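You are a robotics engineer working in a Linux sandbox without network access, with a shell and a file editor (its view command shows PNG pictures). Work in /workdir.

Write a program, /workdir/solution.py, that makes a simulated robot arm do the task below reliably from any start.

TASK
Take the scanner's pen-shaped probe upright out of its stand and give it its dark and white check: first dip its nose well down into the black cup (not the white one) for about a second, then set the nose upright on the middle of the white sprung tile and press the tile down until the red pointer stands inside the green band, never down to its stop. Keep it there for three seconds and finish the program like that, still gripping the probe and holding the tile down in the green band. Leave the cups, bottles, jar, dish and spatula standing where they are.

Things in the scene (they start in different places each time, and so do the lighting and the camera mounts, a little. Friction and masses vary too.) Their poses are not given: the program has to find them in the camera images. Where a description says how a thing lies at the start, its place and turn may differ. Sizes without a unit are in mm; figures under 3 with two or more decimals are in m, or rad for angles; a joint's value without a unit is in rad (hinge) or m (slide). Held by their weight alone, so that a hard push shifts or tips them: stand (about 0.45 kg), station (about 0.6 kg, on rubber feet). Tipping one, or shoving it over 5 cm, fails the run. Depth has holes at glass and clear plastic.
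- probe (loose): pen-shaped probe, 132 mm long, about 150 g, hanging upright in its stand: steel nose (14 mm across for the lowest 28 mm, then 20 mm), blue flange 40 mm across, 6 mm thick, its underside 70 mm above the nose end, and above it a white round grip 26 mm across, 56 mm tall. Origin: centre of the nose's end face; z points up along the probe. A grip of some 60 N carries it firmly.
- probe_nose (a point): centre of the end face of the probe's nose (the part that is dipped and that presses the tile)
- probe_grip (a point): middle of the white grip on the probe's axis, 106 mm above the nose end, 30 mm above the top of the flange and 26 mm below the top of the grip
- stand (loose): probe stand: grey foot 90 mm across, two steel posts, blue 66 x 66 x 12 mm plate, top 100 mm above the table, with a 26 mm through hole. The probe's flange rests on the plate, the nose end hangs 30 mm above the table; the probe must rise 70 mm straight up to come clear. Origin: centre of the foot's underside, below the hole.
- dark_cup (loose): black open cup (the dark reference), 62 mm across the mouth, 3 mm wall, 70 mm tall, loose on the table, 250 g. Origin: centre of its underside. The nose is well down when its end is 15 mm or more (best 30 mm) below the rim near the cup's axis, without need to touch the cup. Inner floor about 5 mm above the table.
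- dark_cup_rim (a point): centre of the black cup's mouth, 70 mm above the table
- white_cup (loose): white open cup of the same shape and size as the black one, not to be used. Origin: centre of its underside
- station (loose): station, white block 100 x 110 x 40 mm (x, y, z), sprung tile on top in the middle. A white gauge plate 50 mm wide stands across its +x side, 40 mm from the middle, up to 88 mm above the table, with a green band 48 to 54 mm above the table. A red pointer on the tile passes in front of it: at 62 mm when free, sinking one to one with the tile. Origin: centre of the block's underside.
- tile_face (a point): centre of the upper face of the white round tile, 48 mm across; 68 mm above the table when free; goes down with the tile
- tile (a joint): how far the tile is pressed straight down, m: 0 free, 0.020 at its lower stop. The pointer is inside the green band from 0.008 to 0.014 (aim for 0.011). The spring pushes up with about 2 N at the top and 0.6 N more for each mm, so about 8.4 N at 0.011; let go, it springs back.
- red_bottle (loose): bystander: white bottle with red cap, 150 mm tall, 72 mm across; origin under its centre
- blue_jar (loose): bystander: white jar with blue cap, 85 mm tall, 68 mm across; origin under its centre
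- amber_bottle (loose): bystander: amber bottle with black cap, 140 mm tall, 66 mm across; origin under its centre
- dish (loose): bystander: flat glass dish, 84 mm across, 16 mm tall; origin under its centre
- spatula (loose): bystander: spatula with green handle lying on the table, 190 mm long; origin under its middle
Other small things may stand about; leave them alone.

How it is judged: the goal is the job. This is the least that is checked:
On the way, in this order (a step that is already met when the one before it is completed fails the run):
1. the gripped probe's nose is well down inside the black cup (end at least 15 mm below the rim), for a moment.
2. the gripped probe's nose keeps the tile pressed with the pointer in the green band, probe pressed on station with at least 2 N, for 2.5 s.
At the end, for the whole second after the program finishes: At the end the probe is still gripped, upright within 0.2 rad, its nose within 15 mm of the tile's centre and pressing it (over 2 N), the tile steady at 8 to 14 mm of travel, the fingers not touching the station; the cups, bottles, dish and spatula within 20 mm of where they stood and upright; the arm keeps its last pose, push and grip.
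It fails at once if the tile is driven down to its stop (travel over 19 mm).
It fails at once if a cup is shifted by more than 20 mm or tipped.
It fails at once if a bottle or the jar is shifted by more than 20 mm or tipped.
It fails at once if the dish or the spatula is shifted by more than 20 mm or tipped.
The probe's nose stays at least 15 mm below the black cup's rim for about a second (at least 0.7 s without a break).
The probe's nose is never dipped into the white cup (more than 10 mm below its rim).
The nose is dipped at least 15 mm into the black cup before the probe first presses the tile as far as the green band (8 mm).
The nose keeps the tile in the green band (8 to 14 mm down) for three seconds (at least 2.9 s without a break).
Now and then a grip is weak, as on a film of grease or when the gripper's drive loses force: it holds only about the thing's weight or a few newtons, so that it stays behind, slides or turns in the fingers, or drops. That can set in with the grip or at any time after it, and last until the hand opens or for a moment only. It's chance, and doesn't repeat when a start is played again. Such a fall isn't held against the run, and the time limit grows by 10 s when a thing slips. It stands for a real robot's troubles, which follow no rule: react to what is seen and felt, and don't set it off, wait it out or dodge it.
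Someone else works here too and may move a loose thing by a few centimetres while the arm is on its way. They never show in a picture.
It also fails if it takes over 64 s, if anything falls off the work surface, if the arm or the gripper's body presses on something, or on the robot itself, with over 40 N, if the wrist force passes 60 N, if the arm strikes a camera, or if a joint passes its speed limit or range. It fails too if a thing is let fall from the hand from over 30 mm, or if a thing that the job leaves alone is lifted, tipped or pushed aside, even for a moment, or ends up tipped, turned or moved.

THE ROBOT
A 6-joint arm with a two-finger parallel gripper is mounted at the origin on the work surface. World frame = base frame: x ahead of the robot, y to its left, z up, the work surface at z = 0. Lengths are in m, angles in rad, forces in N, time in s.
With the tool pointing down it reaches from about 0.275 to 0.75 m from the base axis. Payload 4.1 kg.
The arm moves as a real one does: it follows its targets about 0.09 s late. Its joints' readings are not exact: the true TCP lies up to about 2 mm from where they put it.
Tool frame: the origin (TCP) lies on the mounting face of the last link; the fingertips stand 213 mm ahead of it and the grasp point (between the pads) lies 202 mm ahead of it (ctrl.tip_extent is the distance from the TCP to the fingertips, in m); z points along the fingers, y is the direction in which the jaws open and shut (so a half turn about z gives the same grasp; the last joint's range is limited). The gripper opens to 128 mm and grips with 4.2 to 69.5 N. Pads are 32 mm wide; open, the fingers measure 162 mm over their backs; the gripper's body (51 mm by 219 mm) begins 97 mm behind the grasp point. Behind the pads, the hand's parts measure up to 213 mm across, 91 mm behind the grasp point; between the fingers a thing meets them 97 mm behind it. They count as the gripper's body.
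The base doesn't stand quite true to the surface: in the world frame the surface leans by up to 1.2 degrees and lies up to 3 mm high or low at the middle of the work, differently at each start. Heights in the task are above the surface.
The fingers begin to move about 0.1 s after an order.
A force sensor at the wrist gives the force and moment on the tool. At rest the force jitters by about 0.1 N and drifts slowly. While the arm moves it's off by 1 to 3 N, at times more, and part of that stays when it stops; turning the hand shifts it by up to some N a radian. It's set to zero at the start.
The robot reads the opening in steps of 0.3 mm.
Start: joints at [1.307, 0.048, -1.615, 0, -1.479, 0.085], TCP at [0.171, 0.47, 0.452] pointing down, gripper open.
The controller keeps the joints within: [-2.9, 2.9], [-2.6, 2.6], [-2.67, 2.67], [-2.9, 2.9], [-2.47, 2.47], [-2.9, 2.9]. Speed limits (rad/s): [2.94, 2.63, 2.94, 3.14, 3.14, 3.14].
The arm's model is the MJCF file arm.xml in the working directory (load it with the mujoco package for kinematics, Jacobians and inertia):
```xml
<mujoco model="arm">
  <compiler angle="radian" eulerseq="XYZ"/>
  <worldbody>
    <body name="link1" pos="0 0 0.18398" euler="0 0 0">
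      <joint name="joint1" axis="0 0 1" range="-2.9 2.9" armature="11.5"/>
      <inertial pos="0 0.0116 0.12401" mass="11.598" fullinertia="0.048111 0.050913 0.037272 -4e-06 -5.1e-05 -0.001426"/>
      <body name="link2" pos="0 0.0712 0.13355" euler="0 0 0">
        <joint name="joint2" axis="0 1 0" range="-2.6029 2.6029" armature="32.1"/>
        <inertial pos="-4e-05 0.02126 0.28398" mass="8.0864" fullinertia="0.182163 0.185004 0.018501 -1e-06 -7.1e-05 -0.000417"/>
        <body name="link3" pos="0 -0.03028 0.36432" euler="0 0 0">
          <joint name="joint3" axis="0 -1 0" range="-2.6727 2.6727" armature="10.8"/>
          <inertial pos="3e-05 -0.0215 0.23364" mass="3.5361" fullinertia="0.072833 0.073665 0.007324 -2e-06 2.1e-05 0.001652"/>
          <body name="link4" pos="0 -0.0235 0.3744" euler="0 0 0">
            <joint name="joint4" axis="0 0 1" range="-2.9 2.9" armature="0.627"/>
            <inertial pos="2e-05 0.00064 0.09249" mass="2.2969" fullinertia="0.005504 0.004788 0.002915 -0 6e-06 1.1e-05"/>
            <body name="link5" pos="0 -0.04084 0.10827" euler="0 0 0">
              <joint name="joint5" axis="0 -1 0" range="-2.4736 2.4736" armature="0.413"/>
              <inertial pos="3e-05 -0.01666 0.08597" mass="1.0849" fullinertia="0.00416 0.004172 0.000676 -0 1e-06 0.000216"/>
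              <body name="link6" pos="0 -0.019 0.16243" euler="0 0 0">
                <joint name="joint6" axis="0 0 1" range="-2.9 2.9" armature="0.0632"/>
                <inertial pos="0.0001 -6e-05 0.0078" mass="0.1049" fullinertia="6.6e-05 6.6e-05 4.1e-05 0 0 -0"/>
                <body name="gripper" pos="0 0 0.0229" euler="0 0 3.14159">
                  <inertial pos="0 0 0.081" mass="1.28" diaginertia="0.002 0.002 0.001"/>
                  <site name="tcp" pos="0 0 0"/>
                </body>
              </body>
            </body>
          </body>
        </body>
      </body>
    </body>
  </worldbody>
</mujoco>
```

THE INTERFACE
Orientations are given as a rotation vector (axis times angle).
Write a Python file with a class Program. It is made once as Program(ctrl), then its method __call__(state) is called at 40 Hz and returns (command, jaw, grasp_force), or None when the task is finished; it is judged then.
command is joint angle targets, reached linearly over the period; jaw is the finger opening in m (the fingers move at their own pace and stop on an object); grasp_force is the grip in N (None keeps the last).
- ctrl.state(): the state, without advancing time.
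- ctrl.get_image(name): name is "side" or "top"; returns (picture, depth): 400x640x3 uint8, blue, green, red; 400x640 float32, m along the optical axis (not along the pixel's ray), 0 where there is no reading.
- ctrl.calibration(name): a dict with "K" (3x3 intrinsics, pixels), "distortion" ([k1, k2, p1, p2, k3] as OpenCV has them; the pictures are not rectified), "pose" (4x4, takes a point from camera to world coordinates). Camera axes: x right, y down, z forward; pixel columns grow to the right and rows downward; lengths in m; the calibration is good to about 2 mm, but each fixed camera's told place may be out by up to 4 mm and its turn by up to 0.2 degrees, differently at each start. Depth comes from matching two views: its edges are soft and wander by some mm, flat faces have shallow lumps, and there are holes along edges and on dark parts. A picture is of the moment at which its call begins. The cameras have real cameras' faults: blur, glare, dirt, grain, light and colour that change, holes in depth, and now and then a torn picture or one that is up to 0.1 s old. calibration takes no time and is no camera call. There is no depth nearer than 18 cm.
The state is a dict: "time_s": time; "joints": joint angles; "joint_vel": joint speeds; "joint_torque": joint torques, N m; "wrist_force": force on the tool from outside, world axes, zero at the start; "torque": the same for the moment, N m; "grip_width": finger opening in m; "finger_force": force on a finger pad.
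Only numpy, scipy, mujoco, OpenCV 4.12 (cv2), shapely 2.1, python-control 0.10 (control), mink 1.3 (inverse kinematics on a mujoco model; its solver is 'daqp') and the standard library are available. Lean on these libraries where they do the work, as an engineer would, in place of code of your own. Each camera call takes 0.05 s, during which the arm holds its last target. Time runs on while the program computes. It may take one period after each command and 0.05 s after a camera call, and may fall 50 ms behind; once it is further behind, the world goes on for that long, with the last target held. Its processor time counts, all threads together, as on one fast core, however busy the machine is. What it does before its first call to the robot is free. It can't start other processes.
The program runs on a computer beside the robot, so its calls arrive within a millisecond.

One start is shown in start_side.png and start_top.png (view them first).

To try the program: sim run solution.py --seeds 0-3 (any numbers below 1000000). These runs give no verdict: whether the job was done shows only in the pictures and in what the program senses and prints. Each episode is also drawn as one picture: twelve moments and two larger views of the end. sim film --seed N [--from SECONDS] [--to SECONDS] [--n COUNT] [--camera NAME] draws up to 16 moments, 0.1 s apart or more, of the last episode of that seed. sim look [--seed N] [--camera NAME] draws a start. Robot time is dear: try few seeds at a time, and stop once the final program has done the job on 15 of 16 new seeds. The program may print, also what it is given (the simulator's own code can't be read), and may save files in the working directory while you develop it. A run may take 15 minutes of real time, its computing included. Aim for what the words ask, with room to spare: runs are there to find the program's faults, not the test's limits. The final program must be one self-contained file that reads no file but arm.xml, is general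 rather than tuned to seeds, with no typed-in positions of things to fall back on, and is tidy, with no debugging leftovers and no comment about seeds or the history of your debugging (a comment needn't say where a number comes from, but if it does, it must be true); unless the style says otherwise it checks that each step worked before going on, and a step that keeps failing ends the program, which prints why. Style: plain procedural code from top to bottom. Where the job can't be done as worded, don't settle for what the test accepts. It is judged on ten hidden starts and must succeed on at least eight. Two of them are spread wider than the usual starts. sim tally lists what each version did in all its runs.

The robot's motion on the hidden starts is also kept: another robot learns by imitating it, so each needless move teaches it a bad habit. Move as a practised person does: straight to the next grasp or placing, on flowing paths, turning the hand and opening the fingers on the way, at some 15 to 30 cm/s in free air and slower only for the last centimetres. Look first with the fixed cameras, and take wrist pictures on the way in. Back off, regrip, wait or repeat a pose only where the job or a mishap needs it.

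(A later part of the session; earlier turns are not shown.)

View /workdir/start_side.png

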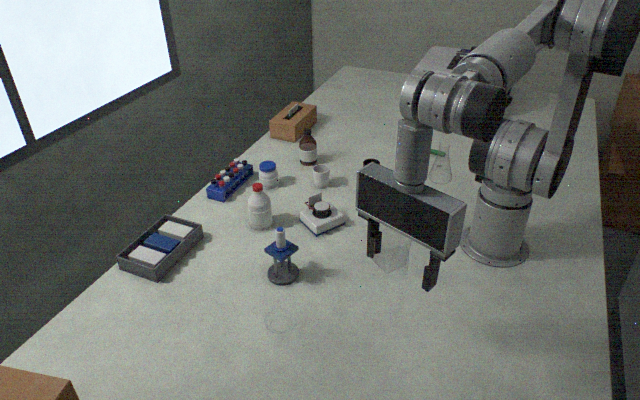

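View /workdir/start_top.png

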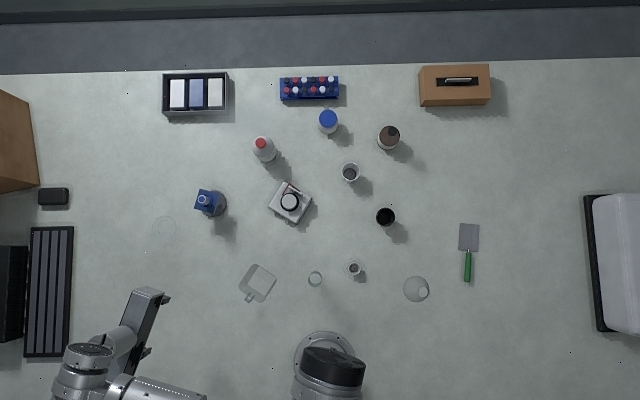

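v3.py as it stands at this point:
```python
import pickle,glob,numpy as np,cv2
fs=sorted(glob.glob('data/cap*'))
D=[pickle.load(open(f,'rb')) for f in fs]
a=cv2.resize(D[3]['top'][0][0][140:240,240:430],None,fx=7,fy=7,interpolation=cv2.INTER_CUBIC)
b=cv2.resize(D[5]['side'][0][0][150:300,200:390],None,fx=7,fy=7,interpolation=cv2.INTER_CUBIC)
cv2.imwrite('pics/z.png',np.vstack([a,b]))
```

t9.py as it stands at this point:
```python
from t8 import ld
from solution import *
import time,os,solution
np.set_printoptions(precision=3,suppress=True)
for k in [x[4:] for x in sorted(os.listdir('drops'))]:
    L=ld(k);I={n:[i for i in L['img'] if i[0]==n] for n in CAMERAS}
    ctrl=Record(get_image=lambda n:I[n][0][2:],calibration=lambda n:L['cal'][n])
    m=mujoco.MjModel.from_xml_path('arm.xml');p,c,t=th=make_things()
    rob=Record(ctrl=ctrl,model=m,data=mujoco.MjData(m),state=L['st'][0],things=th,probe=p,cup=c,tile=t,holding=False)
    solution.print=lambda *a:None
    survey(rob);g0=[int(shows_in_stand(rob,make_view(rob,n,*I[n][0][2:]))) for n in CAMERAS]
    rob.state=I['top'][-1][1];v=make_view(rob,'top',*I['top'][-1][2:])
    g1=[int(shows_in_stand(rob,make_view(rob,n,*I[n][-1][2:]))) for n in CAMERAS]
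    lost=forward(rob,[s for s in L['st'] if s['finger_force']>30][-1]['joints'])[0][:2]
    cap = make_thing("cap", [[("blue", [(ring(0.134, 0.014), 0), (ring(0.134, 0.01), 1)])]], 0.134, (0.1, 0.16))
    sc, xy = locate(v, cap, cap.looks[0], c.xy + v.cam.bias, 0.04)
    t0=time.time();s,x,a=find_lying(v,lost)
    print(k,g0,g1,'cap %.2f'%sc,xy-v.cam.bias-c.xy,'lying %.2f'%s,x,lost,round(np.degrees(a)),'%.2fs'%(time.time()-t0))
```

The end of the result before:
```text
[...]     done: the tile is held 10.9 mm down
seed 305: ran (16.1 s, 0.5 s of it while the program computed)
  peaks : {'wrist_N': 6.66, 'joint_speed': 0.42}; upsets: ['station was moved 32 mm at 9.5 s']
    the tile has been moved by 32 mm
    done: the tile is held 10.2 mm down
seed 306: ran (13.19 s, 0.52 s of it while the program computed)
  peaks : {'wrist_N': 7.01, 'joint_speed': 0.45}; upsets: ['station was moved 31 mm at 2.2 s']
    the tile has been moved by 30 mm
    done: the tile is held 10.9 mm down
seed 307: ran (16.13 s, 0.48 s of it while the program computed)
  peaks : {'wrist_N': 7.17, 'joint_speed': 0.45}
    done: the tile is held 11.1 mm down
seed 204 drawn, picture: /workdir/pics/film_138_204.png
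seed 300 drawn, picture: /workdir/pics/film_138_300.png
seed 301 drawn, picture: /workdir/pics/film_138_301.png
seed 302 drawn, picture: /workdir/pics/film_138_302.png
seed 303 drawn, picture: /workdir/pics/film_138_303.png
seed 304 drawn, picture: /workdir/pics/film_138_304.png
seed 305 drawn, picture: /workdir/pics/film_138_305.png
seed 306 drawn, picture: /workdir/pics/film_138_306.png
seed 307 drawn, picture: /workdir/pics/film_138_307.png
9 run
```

```bash
cd /workdir; sim run solution.py --seeds 308-315 | sed 's/(forces smoothed.*limit)//' | grep -vE "printed:|drawn"; python - <<'E'
import cv2,glob,numpy as np,os
ims=[]
for s in range(300,316):
    f=max(glob.glob(f'pics/film_*_{s}.png'),key=os.path.getmtime);a=cv2.imread(f)[675:,600:].astype(np.float32)
    r=a[150:380,200:430];r=cv2.resize(np.clip(r*(170/np.median(r)),0,255).astype(np.uint8),None,fx=2.1,fy=2.1,interpolation=cv2.INTER_CUBIC);cv2.putText(r,str(s),(4,20),0,.7,(0,0,255),2);ims.append(r)
cv2.imwrite('pics/z.png',np.vstack([np.hstack(ims[i:i+4]) for i in range(0,16,4)]))
E
cp pics/film_138_302.png pics/a.png
```

View /workdir/pics/z.png

View /workdir/pics/a.png

```text
seed 308: ran (15.39 s, 0.52 s of it while the program computed)
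  peaks : {'wrist_N': 6.38, 'joint_speed': 0.46}; upsets: ['station was moved 21 mm at 4.5 s']
    the tile has been moved by 21 mm
    done: the tile is held 10.9 mm down
seed 309: ran (15.6 s, 0.5 s of it while the program computed)
  peaks : {'wrist_N': 6.27, 'joint_speed': 0.44}
    done: the tile is held 10.4 mm down
seed 310: ran (15.46 s, 0.48 s of it while the program computed)
  peaks : {'wrist_N': 6.71, 'joint_speed': 0.48}
    done: the tile is held 10.5 mm down
seed 311: ran (13.54 s, 0.49 s of it while the program computed)
  peaks : {'wrist_N': 6.5, 'joint_speed': 0.45}
    done: the tile is held 10.6 mm down
seed 312: ran (15.54 s, 0.52 s of it while the program computed)
  peaks : {'wrist_N': 6.61, 'joint_speed': 0.38}; upsets: ['station was moved 31 mm at 9.0 s']
    the tile has been moved by 33 mm
    done: the tile is held 11.2 mm down
seed 313: ran (17.02 s, 0.53 s of it while the program computed)
  peaks : {'wrist_N': 7.18, 'joint_speed': 0.44}; upsets: ['station was moved 16 mm at 2.9 s']
    the tile has been moved by 16 mm
    done: the tile is held 11.8 mm down
seed 314: ran (16.79 s, 0.47 s of it while the program computed)
  peaks : {'wrist_N': 6.72, 'joint_speed': 0.4}; upsets: ['station was moved 18 mm at 10.3 s']
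    the tile has been moved by 18 mm
    done: the tile is held 11.0 mm down
seed 315: ran (15.12 s, 0.45 s of it while the program computed)
  peaks : {'wrist_N': 6.7, 'joint_speed': 0.45}
    done: the tile is held 11.1 mm down
8 run
```

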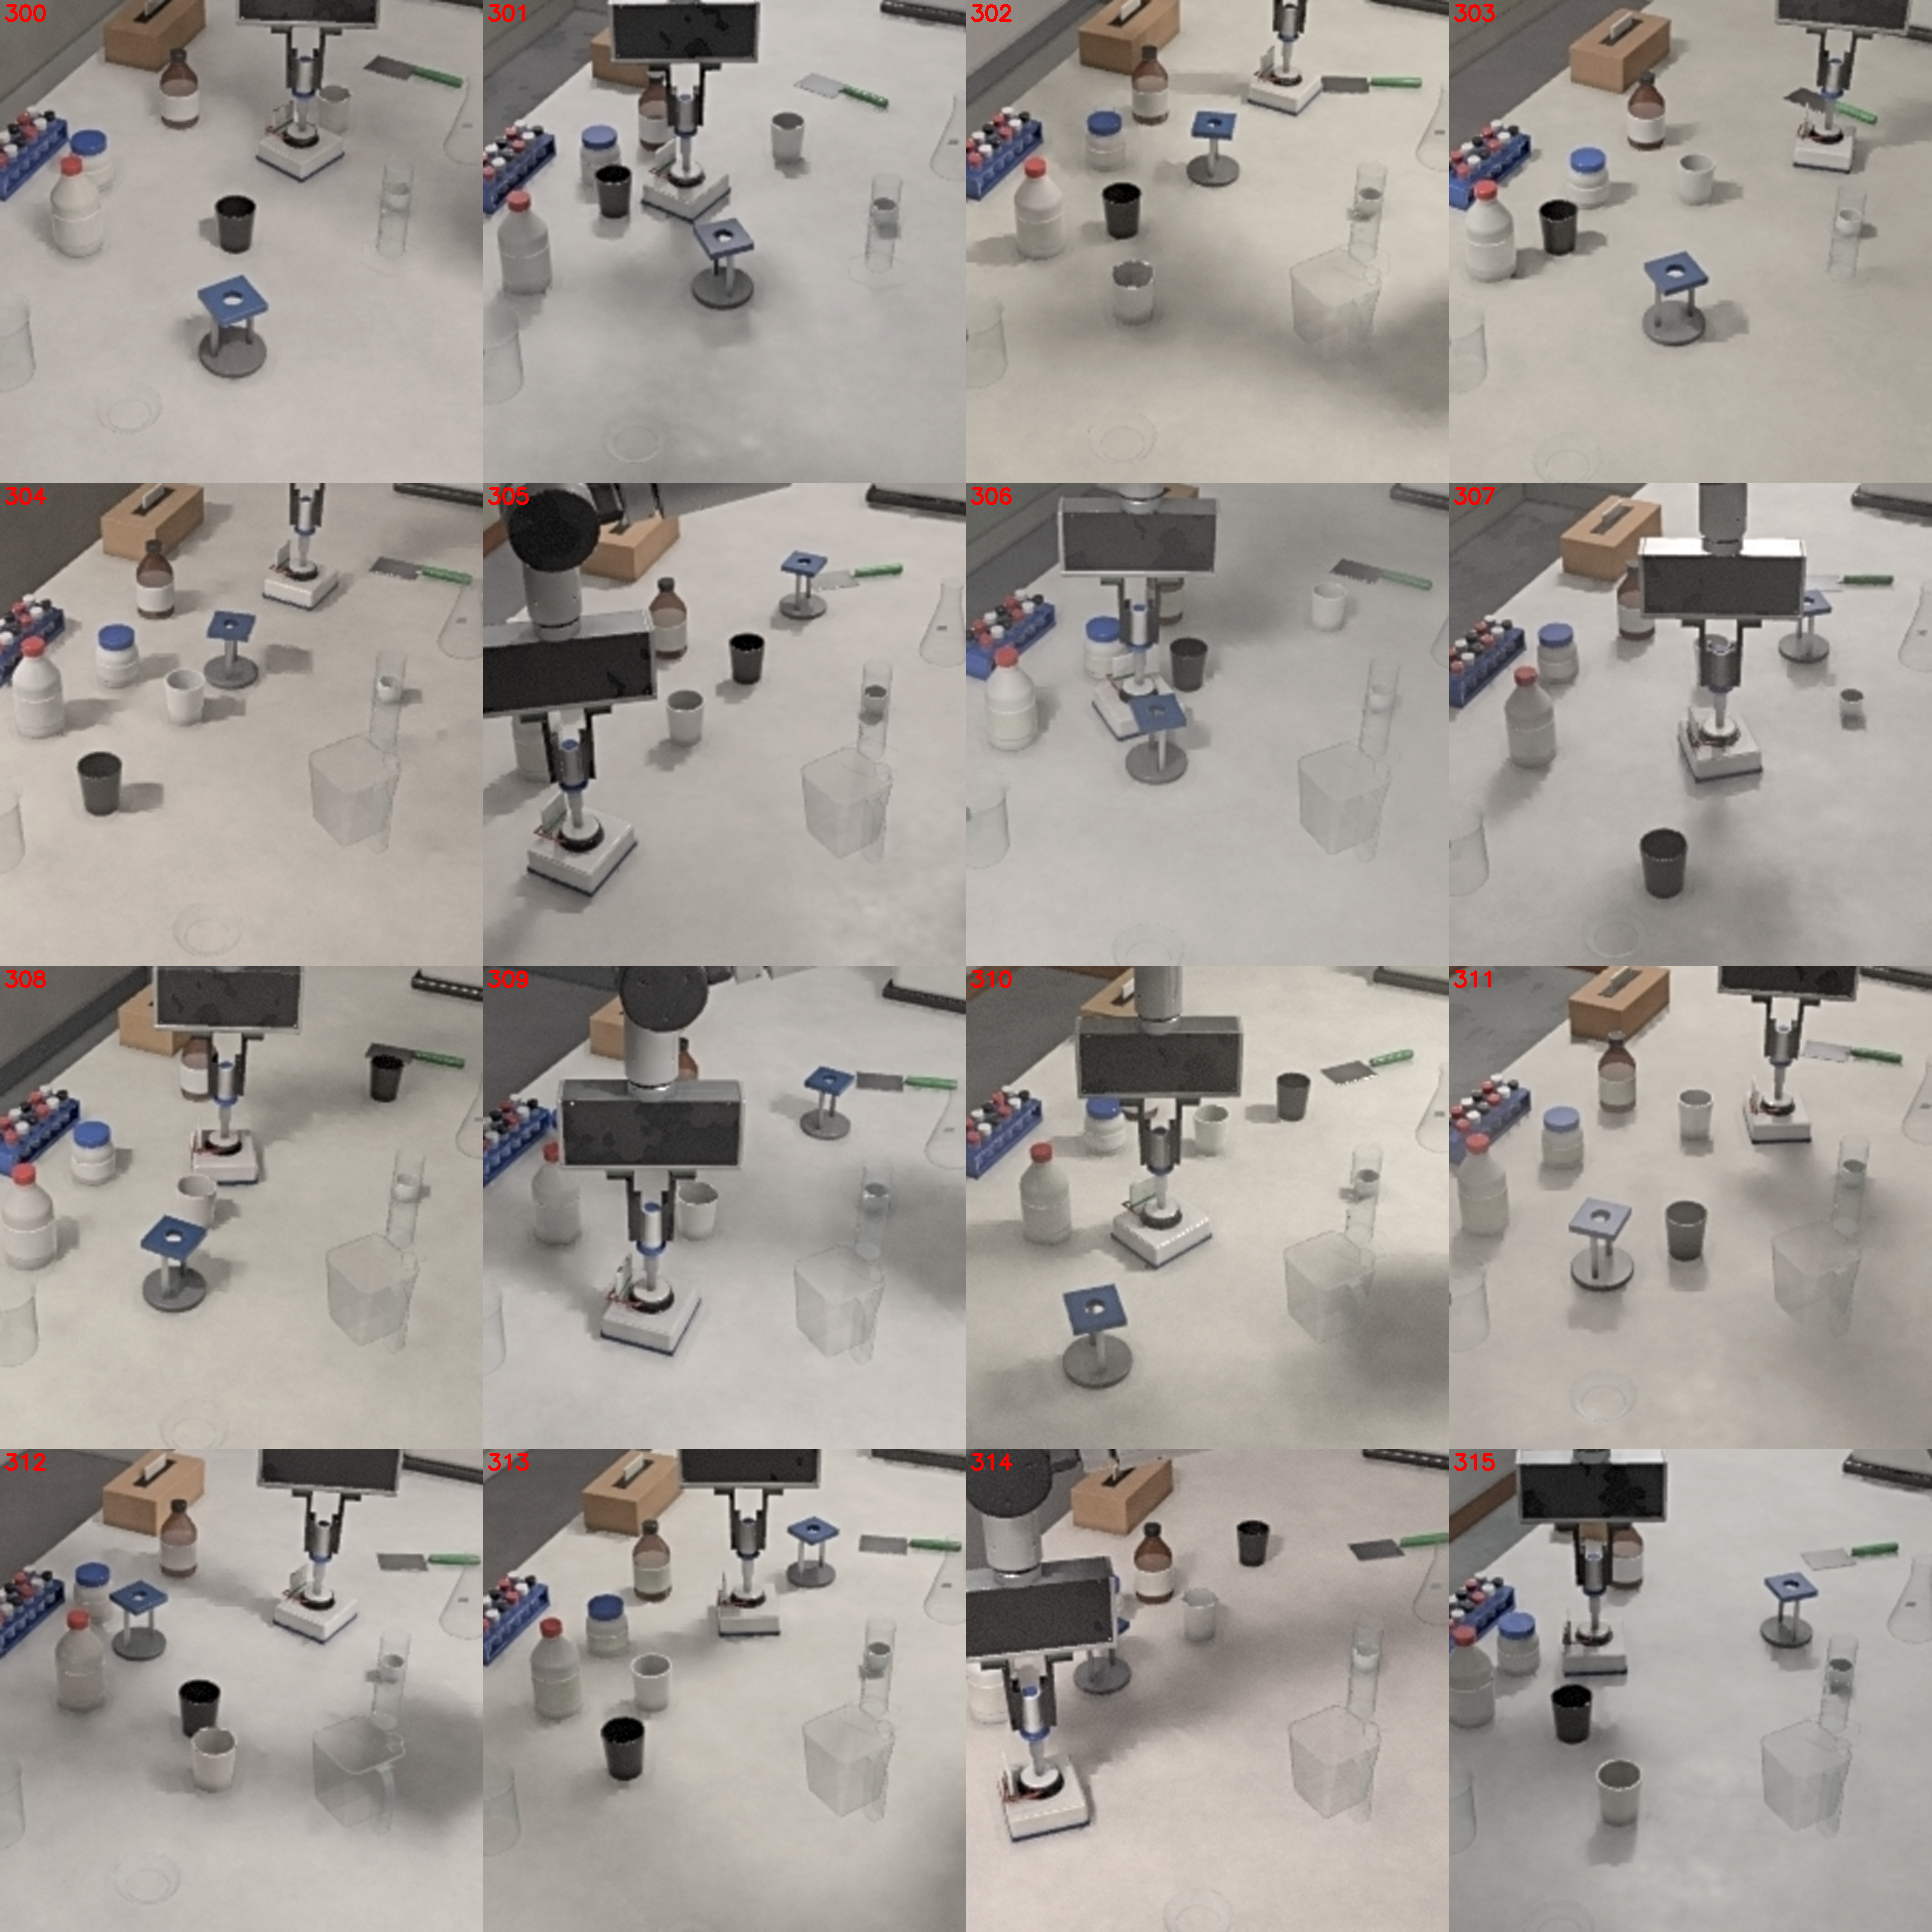

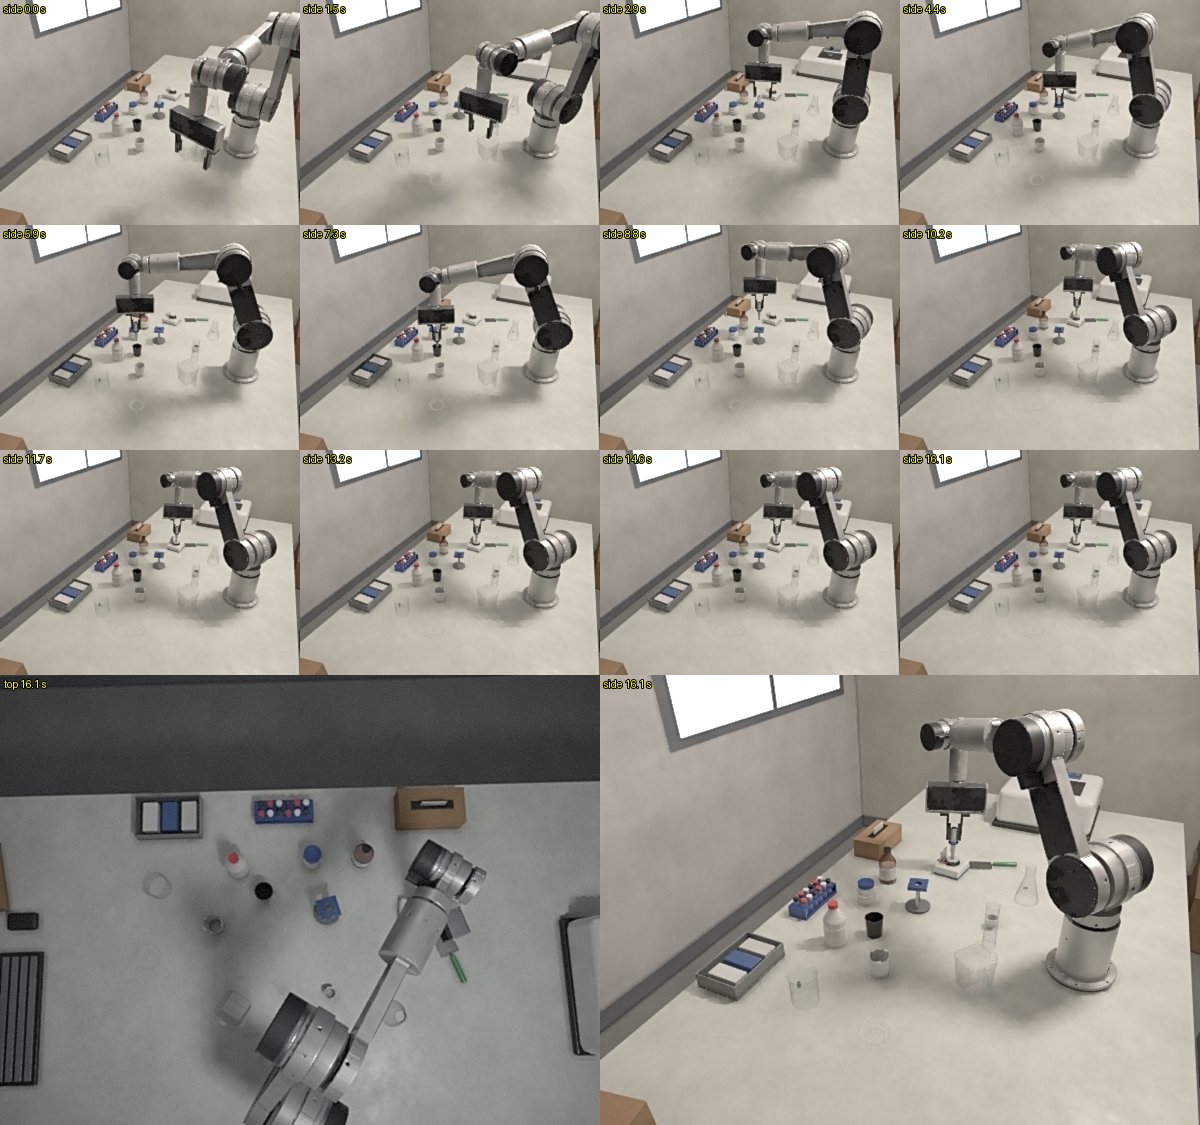

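```bash
cd /workdir; sim tally | cut -c1-260; grep -nE "DBG|seed|open\(|pickle" solution.py; wc -l solution.py
sed -i "s/    t0=time.time();s,x,a=/    print(find_in_cup(rob,v),end=' ');t0=time.time();s,x,a=/" t9.py; python t9.py | cut -c1-40
python - <<'E'
import symtable,builtins,solution
def walk(t):
    for s in t.get_symbols():
        if s.is_global() and s.is_referenced() and not hasattr(solution,s.get_name()) and not hasattr(builtins,s.get_name()): print('undefined',s.get_name())
    for c in t.get_children(): walk(c)
src=open('solution.py').read();walk(symtable.symtable(src,'s','exec'))
import re;print('unused',[n for n in vars(solution) if not n.startswith('__') and len(re.findall(r'\b'+n+r'\b',src))<2])
E
mkdir -p dev_files; mv t*.py v*.py per.py lg.py rp.py cap.py dev.py dbg_solution.py *.sh out.txt data drops dev_files/; ls
```

```text
versions 1-15: 70 runs
version 16, dev.py: 1 runs, on seeds 2; peak wrist force 4 N, highest fall 101 mm, largest shift of a thing to be left alone 8 mm
version 17, dev.py: 1 runs, on seeds 6; peak wrist force 17 N, highest fall 0 mm, largest shift of a thing to be left alone 1 mm
version 18, dev.py: 2 runs, on seeds 6-7; peak wrist force 7 N, highest fall 13 mm, largest shift of a thing to be left alone 0 mm
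version 19, dev.py: 1 runs, on seeds 10; peak wrist force 12 N, highest fall 0 mm, largest shift of a thing to be left alone 0 mm
version 20, dev.py: 1 runs, on seeds 10; peak wrist force 7 N, highest fall 0 mm, largest shift of a thing to be left alone 0 mm
version 21, dev.py: 1 runs, on seeds 14; peak wrist force 7 N, highest fall 0 mm, largest shift of a thing to be left alone 0 mm
version 22, dev.py: 1 runs, on seeds 7; peak wrist force 7 N, highest fall 90 mm, largest shift of a thing to be left alone 0 mm
version 23, cap.py: 41 runs, on seeds 100-139,204; peak wrist force 0 N, highest fall 0 mm, largest shift of a thing to be left alone 0 mm
version 24, dev.py: 1 runs, on seeds 7; peak wrist force 12 N, highest fall 0 mm, largest shift of a thing to be left alone 0 mm
version 25, dev.py: 1 runs, on seeds 9; peak wrist force 6 N, highest fall 71 mm, largest shift of a thing to be left alone 3 mm
version 26, solution.py: 8 runs, on seeds 200-207; peak wrist force 7 N, highest fall 0 mm, largest shift of a thing to be left alone 2 mm
version 27, solution.py as it stands: 17 runs, on seeds 204,300-315; peak wrist force 7 N, highest fall 0 mm, largest shift of a thing to be left alone 2 mm
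1070 solution.py
None 01036 [1, 0] [0, 0] cap 0.00 [0. 0.
None 06546 [1, 1] [0, 0] cap -0.00 [0. 0
None 08236 [1, 1] [0, 0] cap 0.00 [0. 0.
None 08415 [1, 1] [0, 0] cap 0.00 [0. 0.
None 09326 [1, 1] [0, 0] cap -0.00 [0. 0
[0.003 0.004] 26239 [1, 1] [0, 0] cap 0.
None 29607 [1, 1] [0, 0] cap 0.00 [0. 0.
None 44571 [1, 1] [0, 0] cap 0.40 [-0.00
None 61778 [1, 1] [0, 0] cap 0.00 [0. 0.
None 78805 [1, 1] [0, 0] cap 0.00 [0. 0.
unused ['Program']
arm.xml
dev_files
pics
solution.py
start_side.png
start_top.png
```

```bash
cd /workdir; sim film --seed 301 --camera top --n 2; python -c "
import cv2,glob,os;f=max(glob.glob('pics/part*'),key=os.path.getmtime);print(f,cv2.imread(f).shape)"; sim film --seed 301 --camera top --n 1 --from 0 --to 0.1; python -c "
import cv2,glob,os;f=max(glob.glob('pics/part*'),key=os.path.getmtime);print(f,cv2.imread(f).shape)"
```

```text
picture: /workdir/pics/part_1_301.png
pics/part_1_301.png (450, 1200, 3)
picture: /workdir/pics/part_2_301.png
pics/part_2_301.png (450, 1200, 3)
```

```bash
cd /workdir; for s in $(seq 300 315) 204; do sim film --seed $s --camera top --n 2; done > dev_files/films.txt; python - <<'E'
import cv2,numpy as np
ims=[]
for l in open('dev_files/films.txt'):
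    f=l.split()[-1];a=cv2.imread(f);g=[cv2.GaussianBlur(cv2.cvtColor(x,cv2.COLOR_BGR2GRAY).astype(np.float32),(0,0),.7) for x in(a[:,:600],a[:,600:])]
    g=[x/cv2.GaussianBlur(x,(0,0),6) for x in g];d=np.uint8(np.clip(128+300*(g[1]-g[0]),0,255))
    r=cv2.resize(np.hstack([a[130:350,130:490],cv2.cvtColor(d,cv2.COLOR_GRAY2BGR)[130:350,130:490]]),None,fx=.92,fy=.92);cv2.putText(r,f[-7:-4],(4,20),0,.6,(0,0,255),2);ims.append(r)
ims.append(ims[0]*0)
cv2.imwrite('pics/z.png',np.vstack([np.hstack(ims[i:i+3]) for i in range(0,18,3)]))
E
```

View /workdir/pics/z.png

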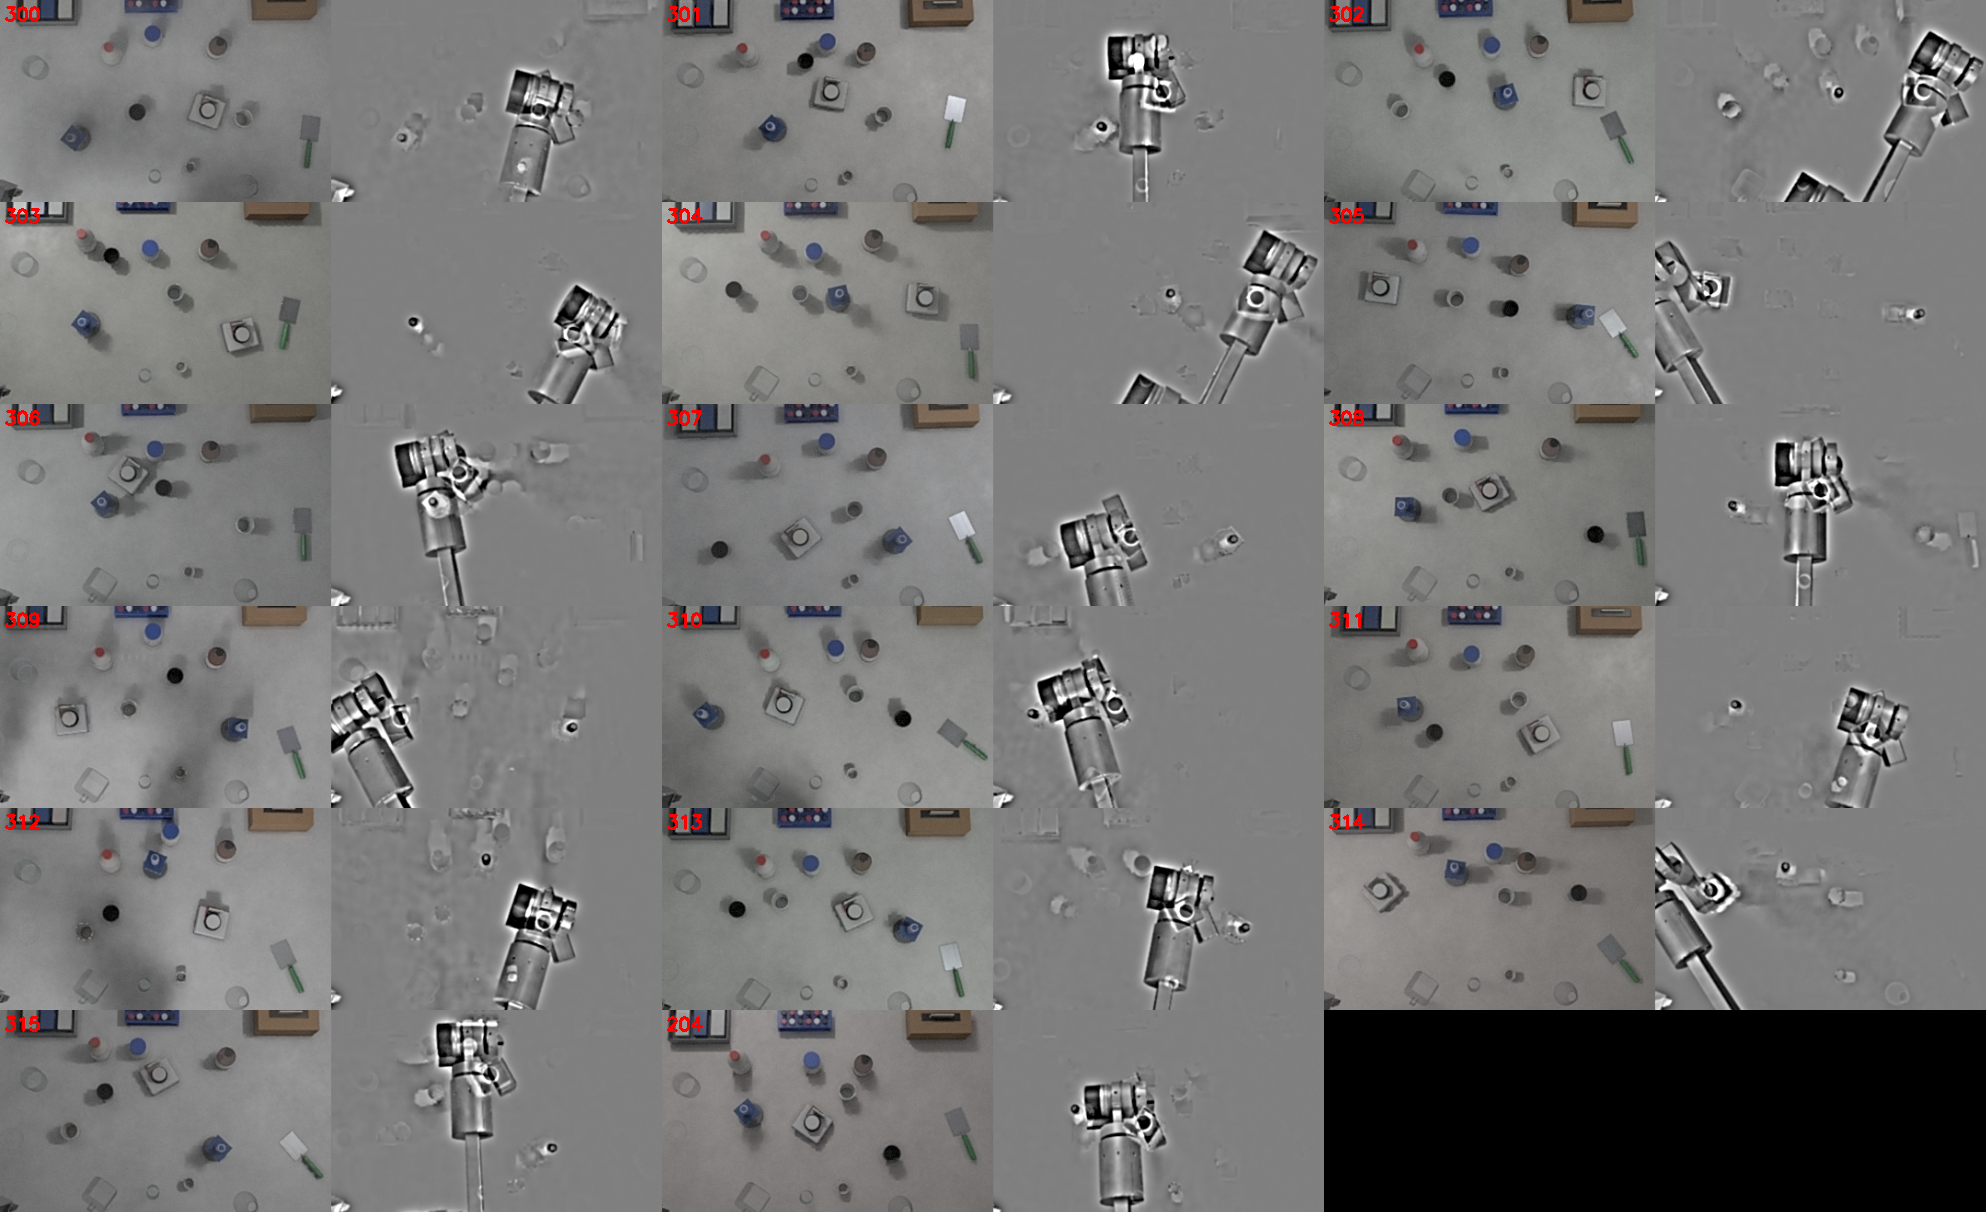

